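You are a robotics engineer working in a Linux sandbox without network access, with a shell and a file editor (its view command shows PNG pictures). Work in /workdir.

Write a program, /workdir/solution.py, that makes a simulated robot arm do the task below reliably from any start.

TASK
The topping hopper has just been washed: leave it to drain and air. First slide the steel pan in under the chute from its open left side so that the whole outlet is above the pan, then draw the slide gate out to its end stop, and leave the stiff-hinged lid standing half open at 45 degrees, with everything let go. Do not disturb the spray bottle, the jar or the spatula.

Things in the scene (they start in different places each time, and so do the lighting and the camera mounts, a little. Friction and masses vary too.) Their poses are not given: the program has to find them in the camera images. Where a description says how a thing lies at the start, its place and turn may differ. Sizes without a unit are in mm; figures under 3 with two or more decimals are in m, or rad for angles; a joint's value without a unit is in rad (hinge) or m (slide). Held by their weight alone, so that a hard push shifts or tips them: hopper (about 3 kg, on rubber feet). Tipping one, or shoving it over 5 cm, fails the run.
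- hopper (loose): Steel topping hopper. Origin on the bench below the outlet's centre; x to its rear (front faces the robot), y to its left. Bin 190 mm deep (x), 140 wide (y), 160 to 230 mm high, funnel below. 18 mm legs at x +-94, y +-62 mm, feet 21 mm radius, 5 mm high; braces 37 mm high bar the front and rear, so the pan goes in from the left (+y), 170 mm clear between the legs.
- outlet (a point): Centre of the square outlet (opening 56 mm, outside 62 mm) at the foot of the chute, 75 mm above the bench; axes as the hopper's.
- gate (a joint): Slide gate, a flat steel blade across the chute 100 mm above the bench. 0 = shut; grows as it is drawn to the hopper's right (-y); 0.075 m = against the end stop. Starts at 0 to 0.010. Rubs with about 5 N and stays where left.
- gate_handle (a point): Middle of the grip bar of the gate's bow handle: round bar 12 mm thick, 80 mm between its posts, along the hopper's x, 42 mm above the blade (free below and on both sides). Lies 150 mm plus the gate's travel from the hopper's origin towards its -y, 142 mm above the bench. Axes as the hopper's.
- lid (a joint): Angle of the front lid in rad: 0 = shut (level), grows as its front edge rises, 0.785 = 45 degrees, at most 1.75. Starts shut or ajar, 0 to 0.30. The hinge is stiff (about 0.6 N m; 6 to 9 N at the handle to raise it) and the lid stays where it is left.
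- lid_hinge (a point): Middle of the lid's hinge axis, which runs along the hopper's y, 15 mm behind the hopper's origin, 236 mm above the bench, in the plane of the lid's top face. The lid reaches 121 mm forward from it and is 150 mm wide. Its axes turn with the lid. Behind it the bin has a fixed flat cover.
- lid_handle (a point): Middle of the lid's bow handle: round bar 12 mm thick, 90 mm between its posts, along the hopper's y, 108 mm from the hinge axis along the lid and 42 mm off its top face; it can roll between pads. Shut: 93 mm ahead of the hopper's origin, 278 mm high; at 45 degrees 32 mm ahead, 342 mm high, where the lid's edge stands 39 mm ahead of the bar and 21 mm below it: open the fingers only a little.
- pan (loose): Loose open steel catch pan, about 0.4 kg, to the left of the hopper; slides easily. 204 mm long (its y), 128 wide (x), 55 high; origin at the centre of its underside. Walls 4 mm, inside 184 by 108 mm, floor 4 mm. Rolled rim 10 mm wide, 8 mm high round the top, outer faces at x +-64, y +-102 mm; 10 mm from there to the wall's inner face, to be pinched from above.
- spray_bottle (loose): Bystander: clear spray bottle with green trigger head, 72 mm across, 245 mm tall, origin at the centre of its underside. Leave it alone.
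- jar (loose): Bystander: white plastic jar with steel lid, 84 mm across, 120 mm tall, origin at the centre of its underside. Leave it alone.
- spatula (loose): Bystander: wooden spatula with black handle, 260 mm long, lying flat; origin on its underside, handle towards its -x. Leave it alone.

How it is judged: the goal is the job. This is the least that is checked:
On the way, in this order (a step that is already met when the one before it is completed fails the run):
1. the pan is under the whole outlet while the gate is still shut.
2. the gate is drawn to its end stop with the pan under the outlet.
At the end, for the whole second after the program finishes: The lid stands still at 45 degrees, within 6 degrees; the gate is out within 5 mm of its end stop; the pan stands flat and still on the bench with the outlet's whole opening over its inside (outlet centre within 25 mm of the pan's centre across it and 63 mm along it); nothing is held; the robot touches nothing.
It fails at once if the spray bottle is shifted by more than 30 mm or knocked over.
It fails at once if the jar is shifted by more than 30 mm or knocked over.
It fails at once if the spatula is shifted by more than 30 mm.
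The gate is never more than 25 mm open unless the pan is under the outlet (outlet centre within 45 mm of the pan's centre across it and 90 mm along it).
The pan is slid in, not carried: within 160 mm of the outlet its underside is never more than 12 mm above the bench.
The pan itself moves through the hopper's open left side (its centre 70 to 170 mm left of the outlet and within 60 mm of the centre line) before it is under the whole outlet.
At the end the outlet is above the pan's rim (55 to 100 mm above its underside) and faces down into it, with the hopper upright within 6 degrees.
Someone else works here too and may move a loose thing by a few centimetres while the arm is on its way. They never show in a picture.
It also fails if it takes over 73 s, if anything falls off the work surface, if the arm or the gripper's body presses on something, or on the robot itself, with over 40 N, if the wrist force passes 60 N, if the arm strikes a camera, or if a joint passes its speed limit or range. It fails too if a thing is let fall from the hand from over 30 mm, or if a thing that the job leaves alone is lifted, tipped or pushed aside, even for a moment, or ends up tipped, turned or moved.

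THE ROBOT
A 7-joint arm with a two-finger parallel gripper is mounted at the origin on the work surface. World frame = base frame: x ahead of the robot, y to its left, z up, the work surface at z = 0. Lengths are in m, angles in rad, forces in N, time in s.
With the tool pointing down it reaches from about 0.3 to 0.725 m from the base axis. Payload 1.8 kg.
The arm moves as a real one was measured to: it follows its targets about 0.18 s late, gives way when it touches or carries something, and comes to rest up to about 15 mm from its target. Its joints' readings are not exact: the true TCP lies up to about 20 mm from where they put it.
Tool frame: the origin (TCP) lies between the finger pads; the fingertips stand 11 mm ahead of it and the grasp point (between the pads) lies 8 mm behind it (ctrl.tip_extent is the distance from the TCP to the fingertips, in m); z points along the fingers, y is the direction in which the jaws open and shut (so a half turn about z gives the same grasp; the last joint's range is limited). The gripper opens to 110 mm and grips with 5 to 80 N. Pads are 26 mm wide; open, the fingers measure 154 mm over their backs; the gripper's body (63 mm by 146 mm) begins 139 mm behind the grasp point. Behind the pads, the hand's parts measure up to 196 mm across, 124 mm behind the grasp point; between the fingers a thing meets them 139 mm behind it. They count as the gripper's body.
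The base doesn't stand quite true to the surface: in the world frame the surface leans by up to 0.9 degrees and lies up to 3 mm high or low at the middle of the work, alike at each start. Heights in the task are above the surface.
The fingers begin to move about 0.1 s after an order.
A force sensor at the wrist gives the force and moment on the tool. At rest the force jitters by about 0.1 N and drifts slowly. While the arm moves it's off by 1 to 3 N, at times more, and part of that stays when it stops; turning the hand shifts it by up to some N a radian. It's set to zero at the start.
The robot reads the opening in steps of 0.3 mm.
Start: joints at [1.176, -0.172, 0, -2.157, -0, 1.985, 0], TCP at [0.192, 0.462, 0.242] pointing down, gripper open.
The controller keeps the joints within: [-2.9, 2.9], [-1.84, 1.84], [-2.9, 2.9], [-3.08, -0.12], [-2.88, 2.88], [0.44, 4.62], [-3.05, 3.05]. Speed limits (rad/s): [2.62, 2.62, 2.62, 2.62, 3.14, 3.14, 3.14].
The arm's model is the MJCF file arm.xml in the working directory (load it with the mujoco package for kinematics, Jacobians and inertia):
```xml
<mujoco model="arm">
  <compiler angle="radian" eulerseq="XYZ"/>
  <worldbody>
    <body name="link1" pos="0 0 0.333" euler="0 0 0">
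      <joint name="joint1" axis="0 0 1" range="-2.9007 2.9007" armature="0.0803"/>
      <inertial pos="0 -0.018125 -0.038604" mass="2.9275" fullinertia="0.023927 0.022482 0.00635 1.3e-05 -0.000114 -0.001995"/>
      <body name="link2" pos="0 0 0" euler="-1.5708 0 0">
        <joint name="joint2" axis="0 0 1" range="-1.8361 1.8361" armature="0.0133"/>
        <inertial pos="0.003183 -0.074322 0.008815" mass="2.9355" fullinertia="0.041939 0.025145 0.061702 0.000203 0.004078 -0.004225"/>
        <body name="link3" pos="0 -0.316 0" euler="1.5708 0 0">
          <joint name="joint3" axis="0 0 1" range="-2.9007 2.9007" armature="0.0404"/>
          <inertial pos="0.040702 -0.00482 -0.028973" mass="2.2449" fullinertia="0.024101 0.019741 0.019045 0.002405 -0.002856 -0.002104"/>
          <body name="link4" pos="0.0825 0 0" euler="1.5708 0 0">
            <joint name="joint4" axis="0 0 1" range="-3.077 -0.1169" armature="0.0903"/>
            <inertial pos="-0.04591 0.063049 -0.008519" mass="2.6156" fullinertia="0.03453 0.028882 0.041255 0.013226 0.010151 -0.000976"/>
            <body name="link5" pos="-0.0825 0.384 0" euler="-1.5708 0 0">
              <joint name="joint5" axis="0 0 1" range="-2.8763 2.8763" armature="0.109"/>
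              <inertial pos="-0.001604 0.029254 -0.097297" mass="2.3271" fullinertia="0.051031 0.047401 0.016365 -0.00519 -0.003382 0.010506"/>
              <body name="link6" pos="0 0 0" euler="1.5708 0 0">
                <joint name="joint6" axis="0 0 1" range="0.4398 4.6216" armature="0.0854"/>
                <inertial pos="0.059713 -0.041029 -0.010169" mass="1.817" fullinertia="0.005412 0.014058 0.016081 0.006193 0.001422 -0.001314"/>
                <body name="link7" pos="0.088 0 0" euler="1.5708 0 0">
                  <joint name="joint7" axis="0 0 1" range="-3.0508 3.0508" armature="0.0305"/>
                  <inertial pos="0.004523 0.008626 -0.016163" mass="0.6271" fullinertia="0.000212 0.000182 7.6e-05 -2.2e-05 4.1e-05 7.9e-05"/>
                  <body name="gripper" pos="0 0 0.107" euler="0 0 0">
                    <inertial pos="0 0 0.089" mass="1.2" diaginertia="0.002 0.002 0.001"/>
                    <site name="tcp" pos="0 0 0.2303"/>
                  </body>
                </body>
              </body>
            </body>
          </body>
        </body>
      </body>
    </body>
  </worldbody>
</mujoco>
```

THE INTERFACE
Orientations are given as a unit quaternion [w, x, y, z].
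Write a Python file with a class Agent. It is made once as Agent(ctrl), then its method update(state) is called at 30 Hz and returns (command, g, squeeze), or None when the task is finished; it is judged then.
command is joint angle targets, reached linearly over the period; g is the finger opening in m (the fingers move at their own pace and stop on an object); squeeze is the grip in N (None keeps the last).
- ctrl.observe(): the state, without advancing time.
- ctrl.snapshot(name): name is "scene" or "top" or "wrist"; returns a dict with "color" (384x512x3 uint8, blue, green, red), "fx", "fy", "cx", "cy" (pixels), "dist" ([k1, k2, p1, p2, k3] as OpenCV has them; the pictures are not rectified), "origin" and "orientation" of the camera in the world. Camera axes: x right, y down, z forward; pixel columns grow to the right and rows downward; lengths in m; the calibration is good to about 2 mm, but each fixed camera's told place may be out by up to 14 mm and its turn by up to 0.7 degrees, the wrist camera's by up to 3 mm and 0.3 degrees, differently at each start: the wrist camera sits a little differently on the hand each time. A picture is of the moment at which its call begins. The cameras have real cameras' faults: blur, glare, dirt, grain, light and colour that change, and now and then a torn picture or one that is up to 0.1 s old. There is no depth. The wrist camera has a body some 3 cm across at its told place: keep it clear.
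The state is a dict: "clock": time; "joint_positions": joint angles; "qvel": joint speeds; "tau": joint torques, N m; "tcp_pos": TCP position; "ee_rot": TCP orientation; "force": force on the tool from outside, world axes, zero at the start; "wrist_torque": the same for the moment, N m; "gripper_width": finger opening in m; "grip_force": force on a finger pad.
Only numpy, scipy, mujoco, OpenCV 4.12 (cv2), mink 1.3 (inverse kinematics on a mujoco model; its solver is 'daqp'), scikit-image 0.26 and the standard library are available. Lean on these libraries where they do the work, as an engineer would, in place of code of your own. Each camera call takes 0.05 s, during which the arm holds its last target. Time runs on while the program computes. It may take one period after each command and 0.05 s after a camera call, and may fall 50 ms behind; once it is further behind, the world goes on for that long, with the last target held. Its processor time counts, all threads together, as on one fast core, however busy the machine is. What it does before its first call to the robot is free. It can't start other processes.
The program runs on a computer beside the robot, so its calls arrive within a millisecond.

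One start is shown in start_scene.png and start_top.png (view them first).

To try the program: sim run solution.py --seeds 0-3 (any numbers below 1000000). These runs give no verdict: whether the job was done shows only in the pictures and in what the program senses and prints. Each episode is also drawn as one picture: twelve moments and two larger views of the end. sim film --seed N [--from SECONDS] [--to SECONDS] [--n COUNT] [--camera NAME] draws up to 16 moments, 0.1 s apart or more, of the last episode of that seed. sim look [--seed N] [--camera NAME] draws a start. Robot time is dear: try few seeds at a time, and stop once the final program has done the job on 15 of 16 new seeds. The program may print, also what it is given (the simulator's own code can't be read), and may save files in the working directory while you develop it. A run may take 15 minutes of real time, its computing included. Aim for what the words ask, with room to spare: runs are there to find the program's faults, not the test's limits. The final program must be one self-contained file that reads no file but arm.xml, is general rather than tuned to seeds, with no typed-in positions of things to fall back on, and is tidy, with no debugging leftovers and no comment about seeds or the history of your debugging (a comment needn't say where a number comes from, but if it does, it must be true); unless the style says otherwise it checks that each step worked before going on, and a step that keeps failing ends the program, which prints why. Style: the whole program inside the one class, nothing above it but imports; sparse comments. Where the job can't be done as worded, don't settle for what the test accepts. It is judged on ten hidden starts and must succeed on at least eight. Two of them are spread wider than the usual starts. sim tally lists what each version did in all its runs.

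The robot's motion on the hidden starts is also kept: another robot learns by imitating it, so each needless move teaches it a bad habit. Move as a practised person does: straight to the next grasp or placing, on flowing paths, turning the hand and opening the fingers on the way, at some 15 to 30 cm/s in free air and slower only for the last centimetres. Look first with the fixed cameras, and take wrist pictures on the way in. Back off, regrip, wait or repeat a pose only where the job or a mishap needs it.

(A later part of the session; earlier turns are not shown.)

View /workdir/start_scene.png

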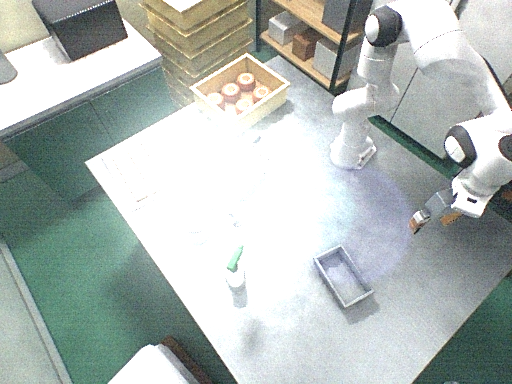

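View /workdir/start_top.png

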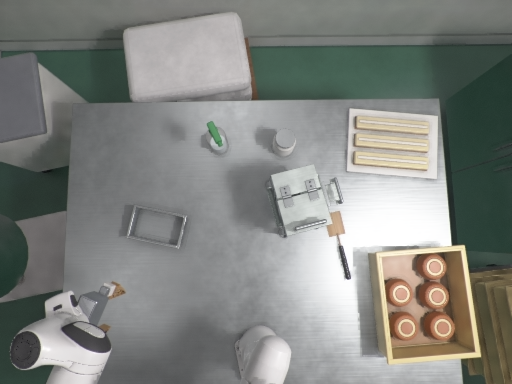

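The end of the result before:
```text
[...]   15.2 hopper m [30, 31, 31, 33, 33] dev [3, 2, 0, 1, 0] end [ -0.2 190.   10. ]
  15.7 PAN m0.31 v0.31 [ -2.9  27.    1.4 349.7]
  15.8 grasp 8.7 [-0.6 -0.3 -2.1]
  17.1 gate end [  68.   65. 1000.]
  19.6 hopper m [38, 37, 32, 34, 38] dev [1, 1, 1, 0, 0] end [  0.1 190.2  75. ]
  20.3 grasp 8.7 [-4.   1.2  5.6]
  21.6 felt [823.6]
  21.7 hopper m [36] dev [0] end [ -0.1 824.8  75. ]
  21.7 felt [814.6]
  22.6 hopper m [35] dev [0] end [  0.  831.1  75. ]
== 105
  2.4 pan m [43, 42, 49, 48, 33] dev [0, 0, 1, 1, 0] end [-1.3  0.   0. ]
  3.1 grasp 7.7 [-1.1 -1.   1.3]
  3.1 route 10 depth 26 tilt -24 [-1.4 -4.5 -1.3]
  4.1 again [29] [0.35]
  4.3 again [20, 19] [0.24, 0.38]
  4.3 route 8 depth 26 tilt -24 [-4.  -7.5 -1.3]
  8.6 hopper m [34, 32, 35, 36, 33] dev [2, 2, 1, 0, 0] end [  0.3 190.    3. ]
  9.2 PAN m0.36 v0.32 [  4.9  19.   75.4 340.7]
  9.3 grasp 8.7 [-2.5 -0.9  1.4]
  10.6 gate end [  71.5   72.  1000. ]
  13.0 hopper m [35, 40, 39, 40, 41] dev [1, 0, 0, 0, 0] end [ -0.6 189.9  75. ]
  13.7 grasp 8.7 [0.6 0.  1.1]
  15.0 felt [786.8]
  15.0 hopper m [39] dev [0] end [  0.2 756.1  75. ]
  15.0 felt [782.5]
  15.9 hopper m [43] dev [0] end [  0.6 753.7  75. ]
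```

```bash
cd /workdir/dev && cat rep.py | head -60; cat fake.py; cat tl.py
```

```text
import sys;sys.path.insert(0,'/workdir')
from u import *
import os;os.chdir('/workdir')
from solution import Agent
np.set_printoptions(precision=1,suppress=True,linewidth=200)
a=Agent(None)
def draw(shot,thing,p):
    im=shot.color.copy(); im[shot.clear==0]//=2
    for q in a.outline(shot,a.shapes[thing],p)[1]: cv2.circle(im,tuple(q.round().astype(int).clip(-999,999).tolist()),1 if shot.close else 0,(0,0,255),-1)
    if not shot.close:
        u,v=a.project(shot,p[:3])[0].astype(int); im=cv2.resize(np.pad(im,((99,99),(99,99),(0,0)))[v+99-48:v+99+48,u+99-64:u+99+64],(512,384),interpolation=cv2.INTER_CUBIC)
    return im
if __name__=='__main__':
  d=load('run_'+sys.argv[1]);ims=[];k=0
  for t,n in d['notes']:
    if n[0] in('sight','slide'):
        print('%.2f'%t,n[0],n[1].name,n[2],'m%.2f v%.2f'%(n[3].match,n[3].view),n[3].pose*1e3,n[4]*1e3)
        im=draw(n[1],n[2],n[3].pose);cv2.putText(im,'%.1f'%t,(5,25),0,.8,(0,255,255),2);ims.append(im)
    elif n[0]=='again': print('%.2f'%t,'again',[((p-n[1])[[0,1,5]]*1e3).round().tolist() for p in n[2]],np.round(n[3],2).tolist())
    elif n[0] in('gate','lid'):
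        k+=1
        if k%8==0: print('%.2f'%t,n[0],*[np.round(x,3) for x in n[1:]])
    else: print('%.2f'%t,n[0],*[np.round(np.array(x,float),4).tolist() for x in n[1:]])
  ims+=[x['color'] for x in d['fin'].values()]
  ims+=[ims[0]*0]*(-len(ims)%6)
  cv2.imwrite('pics/z.png',cv2.resize(np.vstack([np.hstack(ims[i:i+6]) for i in range(0,len(ims),6)]),None,fx=.65,fy=.65,interpolation=cv2.INTER_AREA))
  if len(sys.argv)>2:
    L=d['log'];T=np.array([l['now'] for l in L]);TG=np.array([l['target']+np.r_[l['give'],0,0,0] for l in L])
    for i in range(1,len(L),int(sys.argv[2])):
        l=L[i];e=l['hand']-np.array([np.interp(l['now']-.1,T,c) for c in TG.T])
        print('%.2f'%l['now'],l['hand'][:3]*1e3,'err',e*1e3,'v %.0f'%(np.linalg.norm(l['hand'][:3]-L[i-1]['hand'][:3])/(l['now']-L[i-1]['now'])*1e3),'F',l['st']['force'],'give',l['give']*1e3,'w %.1f'%(l['st']['gripper_width']*1e3))
import sys,os;sys.path.insert(0,'/workdir');os.chdir('/workdir')
from u import *
import mujoco
from types import SimpleNamespace as NS
from solution import Agent
np.set_printoptions(precision=1,suppress=True,linewidth=200)
class Sim:
    def __init__(s,seed):
        s.cap=load(f'cap_{seed}');s.m=mujoco.MjModel.from_xml_path('arm.xml');s.m.opt.gravity[:]=0;s.m.opt.timestep=1/600
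        s.m.dof_frictionloss[:]=[.6,1.1,.7,1.15,1.03,.47,.52];s.m.dof_solimp[:,:2]=.999
        s.d=mujoco.MjData(s.m);s.d.qpos[:]=s.cap['st']['joint_positions'];mujoco.mj_forward(s.m,s.d)
        s.T=[-1,0];s.C=[s.d.qpos.copy()]*2;s.w=.11;s.g=.11;s.th=.01;s.frozen=False;s.F=np.zeros(3)
    def adv(s,dt,cmd=None):
        s.T=s.T[-8:]+[s.d.time+dt];s.C=s.C[-8:]+[s.C[-1] if cmd is None else cmd];C=np.array(s.C).T;J=np.zeros((6,7));A=Agent
        for i in range(round(dt*600)):
            if i%4==0:
                c=np.array([np.interp(s.d.time-.06,s.T,x) for x in C]);mujoco.mj_jacBody(s.m,s.d,J[:3],J[3:],8)
                K=A.JOINT_SPRING+J.T@A.FLANGE_SPRING@J;D=A.JOINT_DAMPER+J.T@A.FLANGE_DAMPER@J
            if s.frozen: s.d.qvel[:]=0
            s.d.qfrc_applied[:]=K@np.clip(c-s.d.qpos,-.265,.265)-D@s.d.qvel+s.d.qfrc_bias;mujoco.mj_step(s.m,s.d)
        s.w+=np.clip(max(s.g,s.th)-s.w,-.25*dt,.25*dt)
    def observe(s):
        t=s.d.site('tcp');return dict(clock=s.d.time,joint_positions=s.d.qpos.copy(),qvel=s.d.qvel.copy(),tcp_pos=t.xpos.copy(),ee_rot=R.from_matrix(t.xmat.reshape(3,3)).as_quat(scalar_first=True),force=s.F.copy(),gripper_width=s.w,grip_force=50*(s.w<s.th+.001))
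    def snapshot(s,n): s.adv(.05);return s.cap[n][0]
class A(Agent):
    def sight(s,thing,pose,*a,**k):
        s.ctrl.adv(.05);s.state=s.ctrl.observe();return pose.copy()
    def note(s,*a):
        if a[0]=='gate':
            k=a[1]>s.GATE_STOP-s.hopper[7];s.ctrl.F=s.turn(s.anchor).apply([0,1,0])*10*k;s.ctrl.frozen=k
        if a[0]=='gate end': s.ctrl.F=np.zeros(3);s.ctrl.frozen=False
    def grasp(s,th,*a):
        s.ctrl.th=th;yield from super().grasp(th,*a)
    def check_pan(s): pass
    def look_again(s,h=None): pass
    def soften(s,d,f): s.soft,s.wanted_force=d*0,f*0
    def settle(s,shot,thing,pose,reach):
        return super().settle(shot,thing,pose,reach) if s.ctrl.d.time<.5 else NS(pose=pose,match=.3,view=.5)
    def command(s):
        if 'COST' in os.environ: s.ik_elbow.set_cost(eval(os.environ['COST']));s.ik_elbow.set_target(np.array([0,0,float(os.environ.get('Q3',0)),0,0,0,0]))
        s.push=np.zeros(3);s.soft=s.soft*0;return super().command()
def boxes(a):
    h=a.hopper;fr=list(zip(*a.part_frames(h)))
    return [(fr[p],np.array(lo)/1e3,np.array(hi)/1e3) for p,lo,hi in[(0,(-97,-77,160),(97,77,240)),(0,(-70,-95,145),(70,95,160)),(0,(-103,53,0),(-85,71,170)),(1,(-106,-75,232),(11,75,238))]]
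def run(seed,verbose=0):
    c=Sim(seed);a=A(c);L=[]
    while c.d.time<73:
        r=a.update(c.observe())
        if r is None:break
        c.g=r[1];L.append((a.state['clock'],a.hand(),a.target.copy(),c.d.qpos.copy(),c.d.qvel.copy(),c.w,a.effort,[b for i,b in enumerate(boxes(a)) if i!=2 or a.squeeze==40]));c.adv(1/30,r[0])
    T=np.array([l[0] for l in L]);H=np.array([l[1] for l in L]);TG=np.array([l[2] for l in L]);Q=np.array([l[3] for l in L]);V=np.array([l[4] for l in L])
    E=H-np.array([np.interp(T-.1,T,x) for x in TG.T]).T
    g=np.stack(np.meshgrid([-1,0,1],np.linspace(-1,1,7)),-1).reshape(-1,2);cl=[];cb=[]
    for l in L:
        w=l[5]/2
        pts=[np.c_[g*[x,y],np.full(len(g),z)] for x,y,z in[(.013,w+.002,-.019),(.015,w+.023,.033),(.015,w+.037,.072),(.02,w+.045,.124),(.032,.073,.139),(.032,.073,.2),(.045,.045,.24)]]+[np.array([[.085,-.017,.2]])]
        P=l[1][:3]+a.turn(l[1]).apply(np.vstack(pts))
        cl.append(min(np.linalg.norm(np.maximum(np.maximum(lo-(P-o)@ax,(P-o)@ax-hi),0),axis=1).min() for (ax,o),lo,hi in l[7]))
        cb.append(min(np.linalg.norm(P-np.r_[h,.228],axis=1).min() for h in a.bottle.head)-.017)
    print(seed,'T %.1f'%T[-1],'err %.0f'%(1e3*np.linalg.norm(E[:,:3],axis=1).max()),'vmax',abs(V).max(0),'q4',Q[:,3].min().round(2),Q[:,3].max().round(2),'q6',Q[:,5].max().round(1),'q3',abs(Q[:,2]).max().round(1),'clear %.0f@%.1f'%(1e3*min(cl),T[np.argmin(cl)]),'bottle %.0f@%.1f'%(1e3*min(cb),T[np.argmin(cb)]))
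    if verbose:
        for i in range(1,len(L),verbose): print('%.2f'%T[i],H[i,:3]*1e3,E[i]*1e3,'v %.0f'%(1e3*np.linalg.norm(H[i,:3]-H[i-1,:3])/(T[i]-T[i-1])),'%.2f'%L[i][6],Q[i],'%.0f'%(cl[i]*1e3))
if __name__=='__main__':
    for s in sys.argv[2:]: run(int(s),int(sys.argv[1]))
from rep import *
import time
class C:
    def snapshot(s,n): return s.d[n][s.k]
    def observe(s): return s.d['st']
old=pickle.load(open('data/poses.pkl','rb'));W=[]
for s in range(60):
  for k in (0,1):
    a=Agent(C());a.ctrl.k=k;a.ctrl.d=load(f'cap_{s}');a.state=a.ctrl.d['st'];t=time.process_time()
    try: list(a.look_around())
    except RuntimeError as e: print(s,k,e);continue
    h,p,j,b=old[s];off=(a.hopper-h)[:2]
    e=[np.linalg.norm(off),np.linalg.norm((a.pan-p)[:2]-off),np.linalg.norm((a.jar-j)[:2]-off) if a.jar is not None else 9]
    if e[0]>.025 or max(e[1:])>.011 or len(a.cameras)<2: print(s,k,np.array(e)*1e3,a.cameras)
    W.append(time.process_time()-t)
print(np.mean(W))
```

```bash
cd /workdir/dev && export OMP_NUM_THREADS=1; cat > fin.py <<'E'
from rep import *
class C:
    def snapshot(s,n): return s.d['fin'][n]
    def observe(s): return s.d['log'][-1]['st']
ims=[]
for s in sys.argv[1:]:
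    a=Agent(C());d=a.ctrl.d=load('run_'+s);a.state=a.ctrl.observe();a.camera_shift={n:np.zeros(3) for n in a.FIXED};a.tallies={}
    last=[n for t,n in d['notes'] if n[0]=='sight'][-1][3].pose
    shot=a.picture('scene');p=a.settle(shot,'hopper',last*a.LEVEL,.05).pose
    a.START_VALUES={1:np.linspace(.55,1.0,46)};v=a.joint_votes(shot,p,1)
    p[6]=a.START_VALUES[1][v.argmax()];f=a.refine(shot,a.shapes['hopper'],p,p*a.LEVEL,a.FIXED_SPREAD)
    print(s,'wrist %.3f scene vote %.3f fit %.3f gate %.4f m %.2f'%(last[6],p[6],f.pose[6],f.pose[7],f.match))
    ims.append(draw(shot,'hopper',f.pose))
ims+=[ims[0]*0]*(-len(ims)%3)
cv2.imwrite('pics/z.png',np.vstack([np.hstack(ims[i:i+3]) for i in range(0,len(ims),3)]))
E
python fin.py 100 101 102 103 104 105
```

```text
100 wrist 0.796 scene vote 0.750 fit 0.768 gate 0.0819 m 0.36
101 wrist 0.764 scene vote 0.560 fit 0.544 gate 0.0743 m 0.30
102 wrist 0.789 scene vote 0.890 fit 0.849 gate 0.0735 m 0.32
103 wrist 0.774 scene vote 0.760 fit 0.767 gate 0.0761 m 0.28
104 wrist 0.831 scene vote 0.840 fit 0.818 gate 0.0787 m 0.32
105 wrist 0.754 scene vote 0.610 fit 0.621 gate 0.0785 m 0.31
```

View /workdir/pics/z.png

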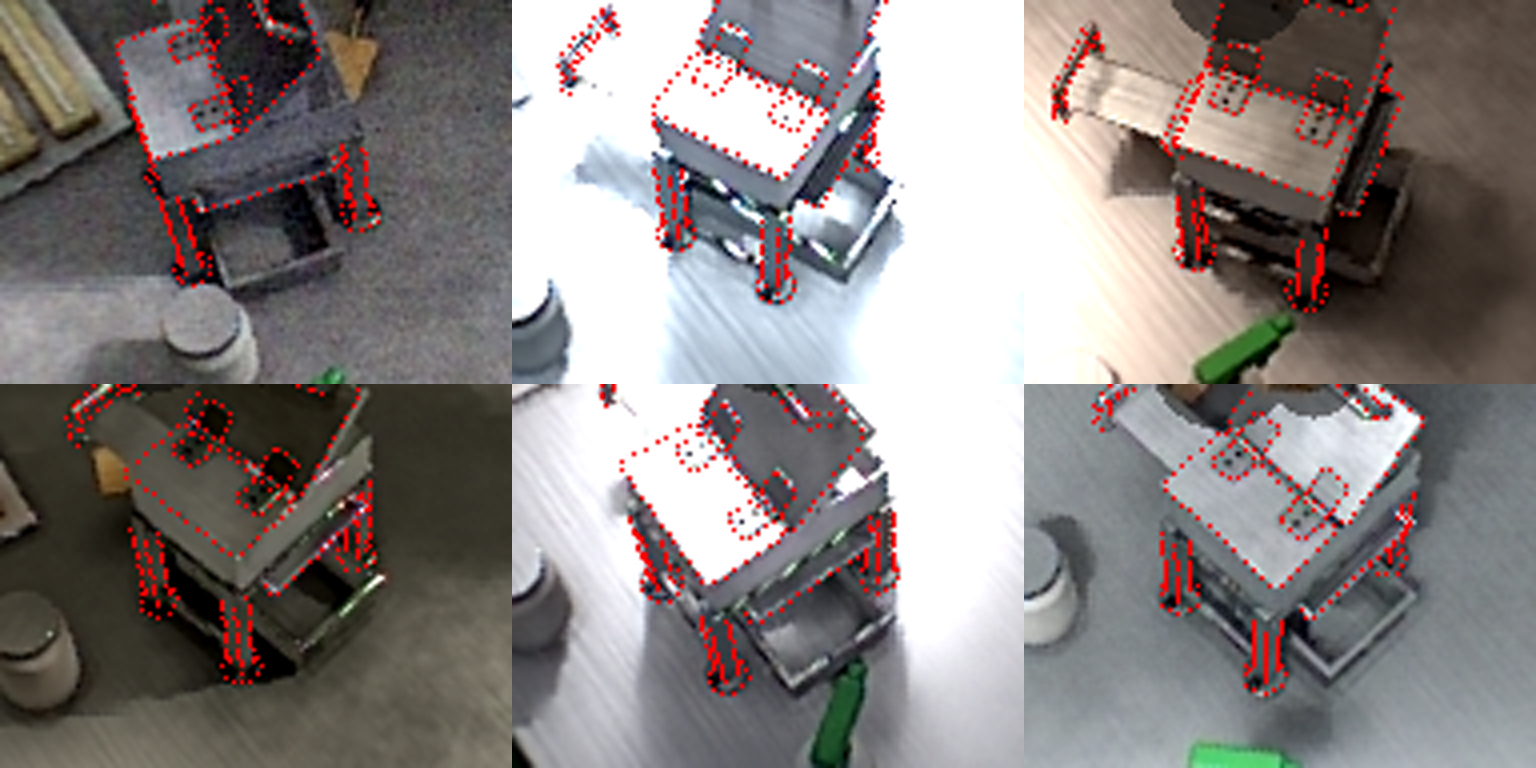

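```bash
cd /workdir/dev && export OMP_NUM_THREADS=1; cat > fin2.py <<'E'
from rep import *
ims=[]
for s in sys.argv[1:]:
    d=load('run_'+s);n=[n for t,n in d['notes'] if n[0]=='sight'][-1]
    for dl in (0,-.1):
        p=n[3].pose.copy();p[6]+=dl
        im=draw(n[1],'hopper',p);cv2.putText(im,'%s %.3f'%(s,p[6]),(5,25),0,.8,(0,255,255),2);ims.append(cv2.resize(im,None,fx=1.5,fy=1.5))
cv2.imwrite('pics/z.png',np.vstack([np.hstack(ims[i:i+2]) for i in range(0,len(ims),2)]))
E
python fin2.py 101 105
```

View /workdir/pics/z.png

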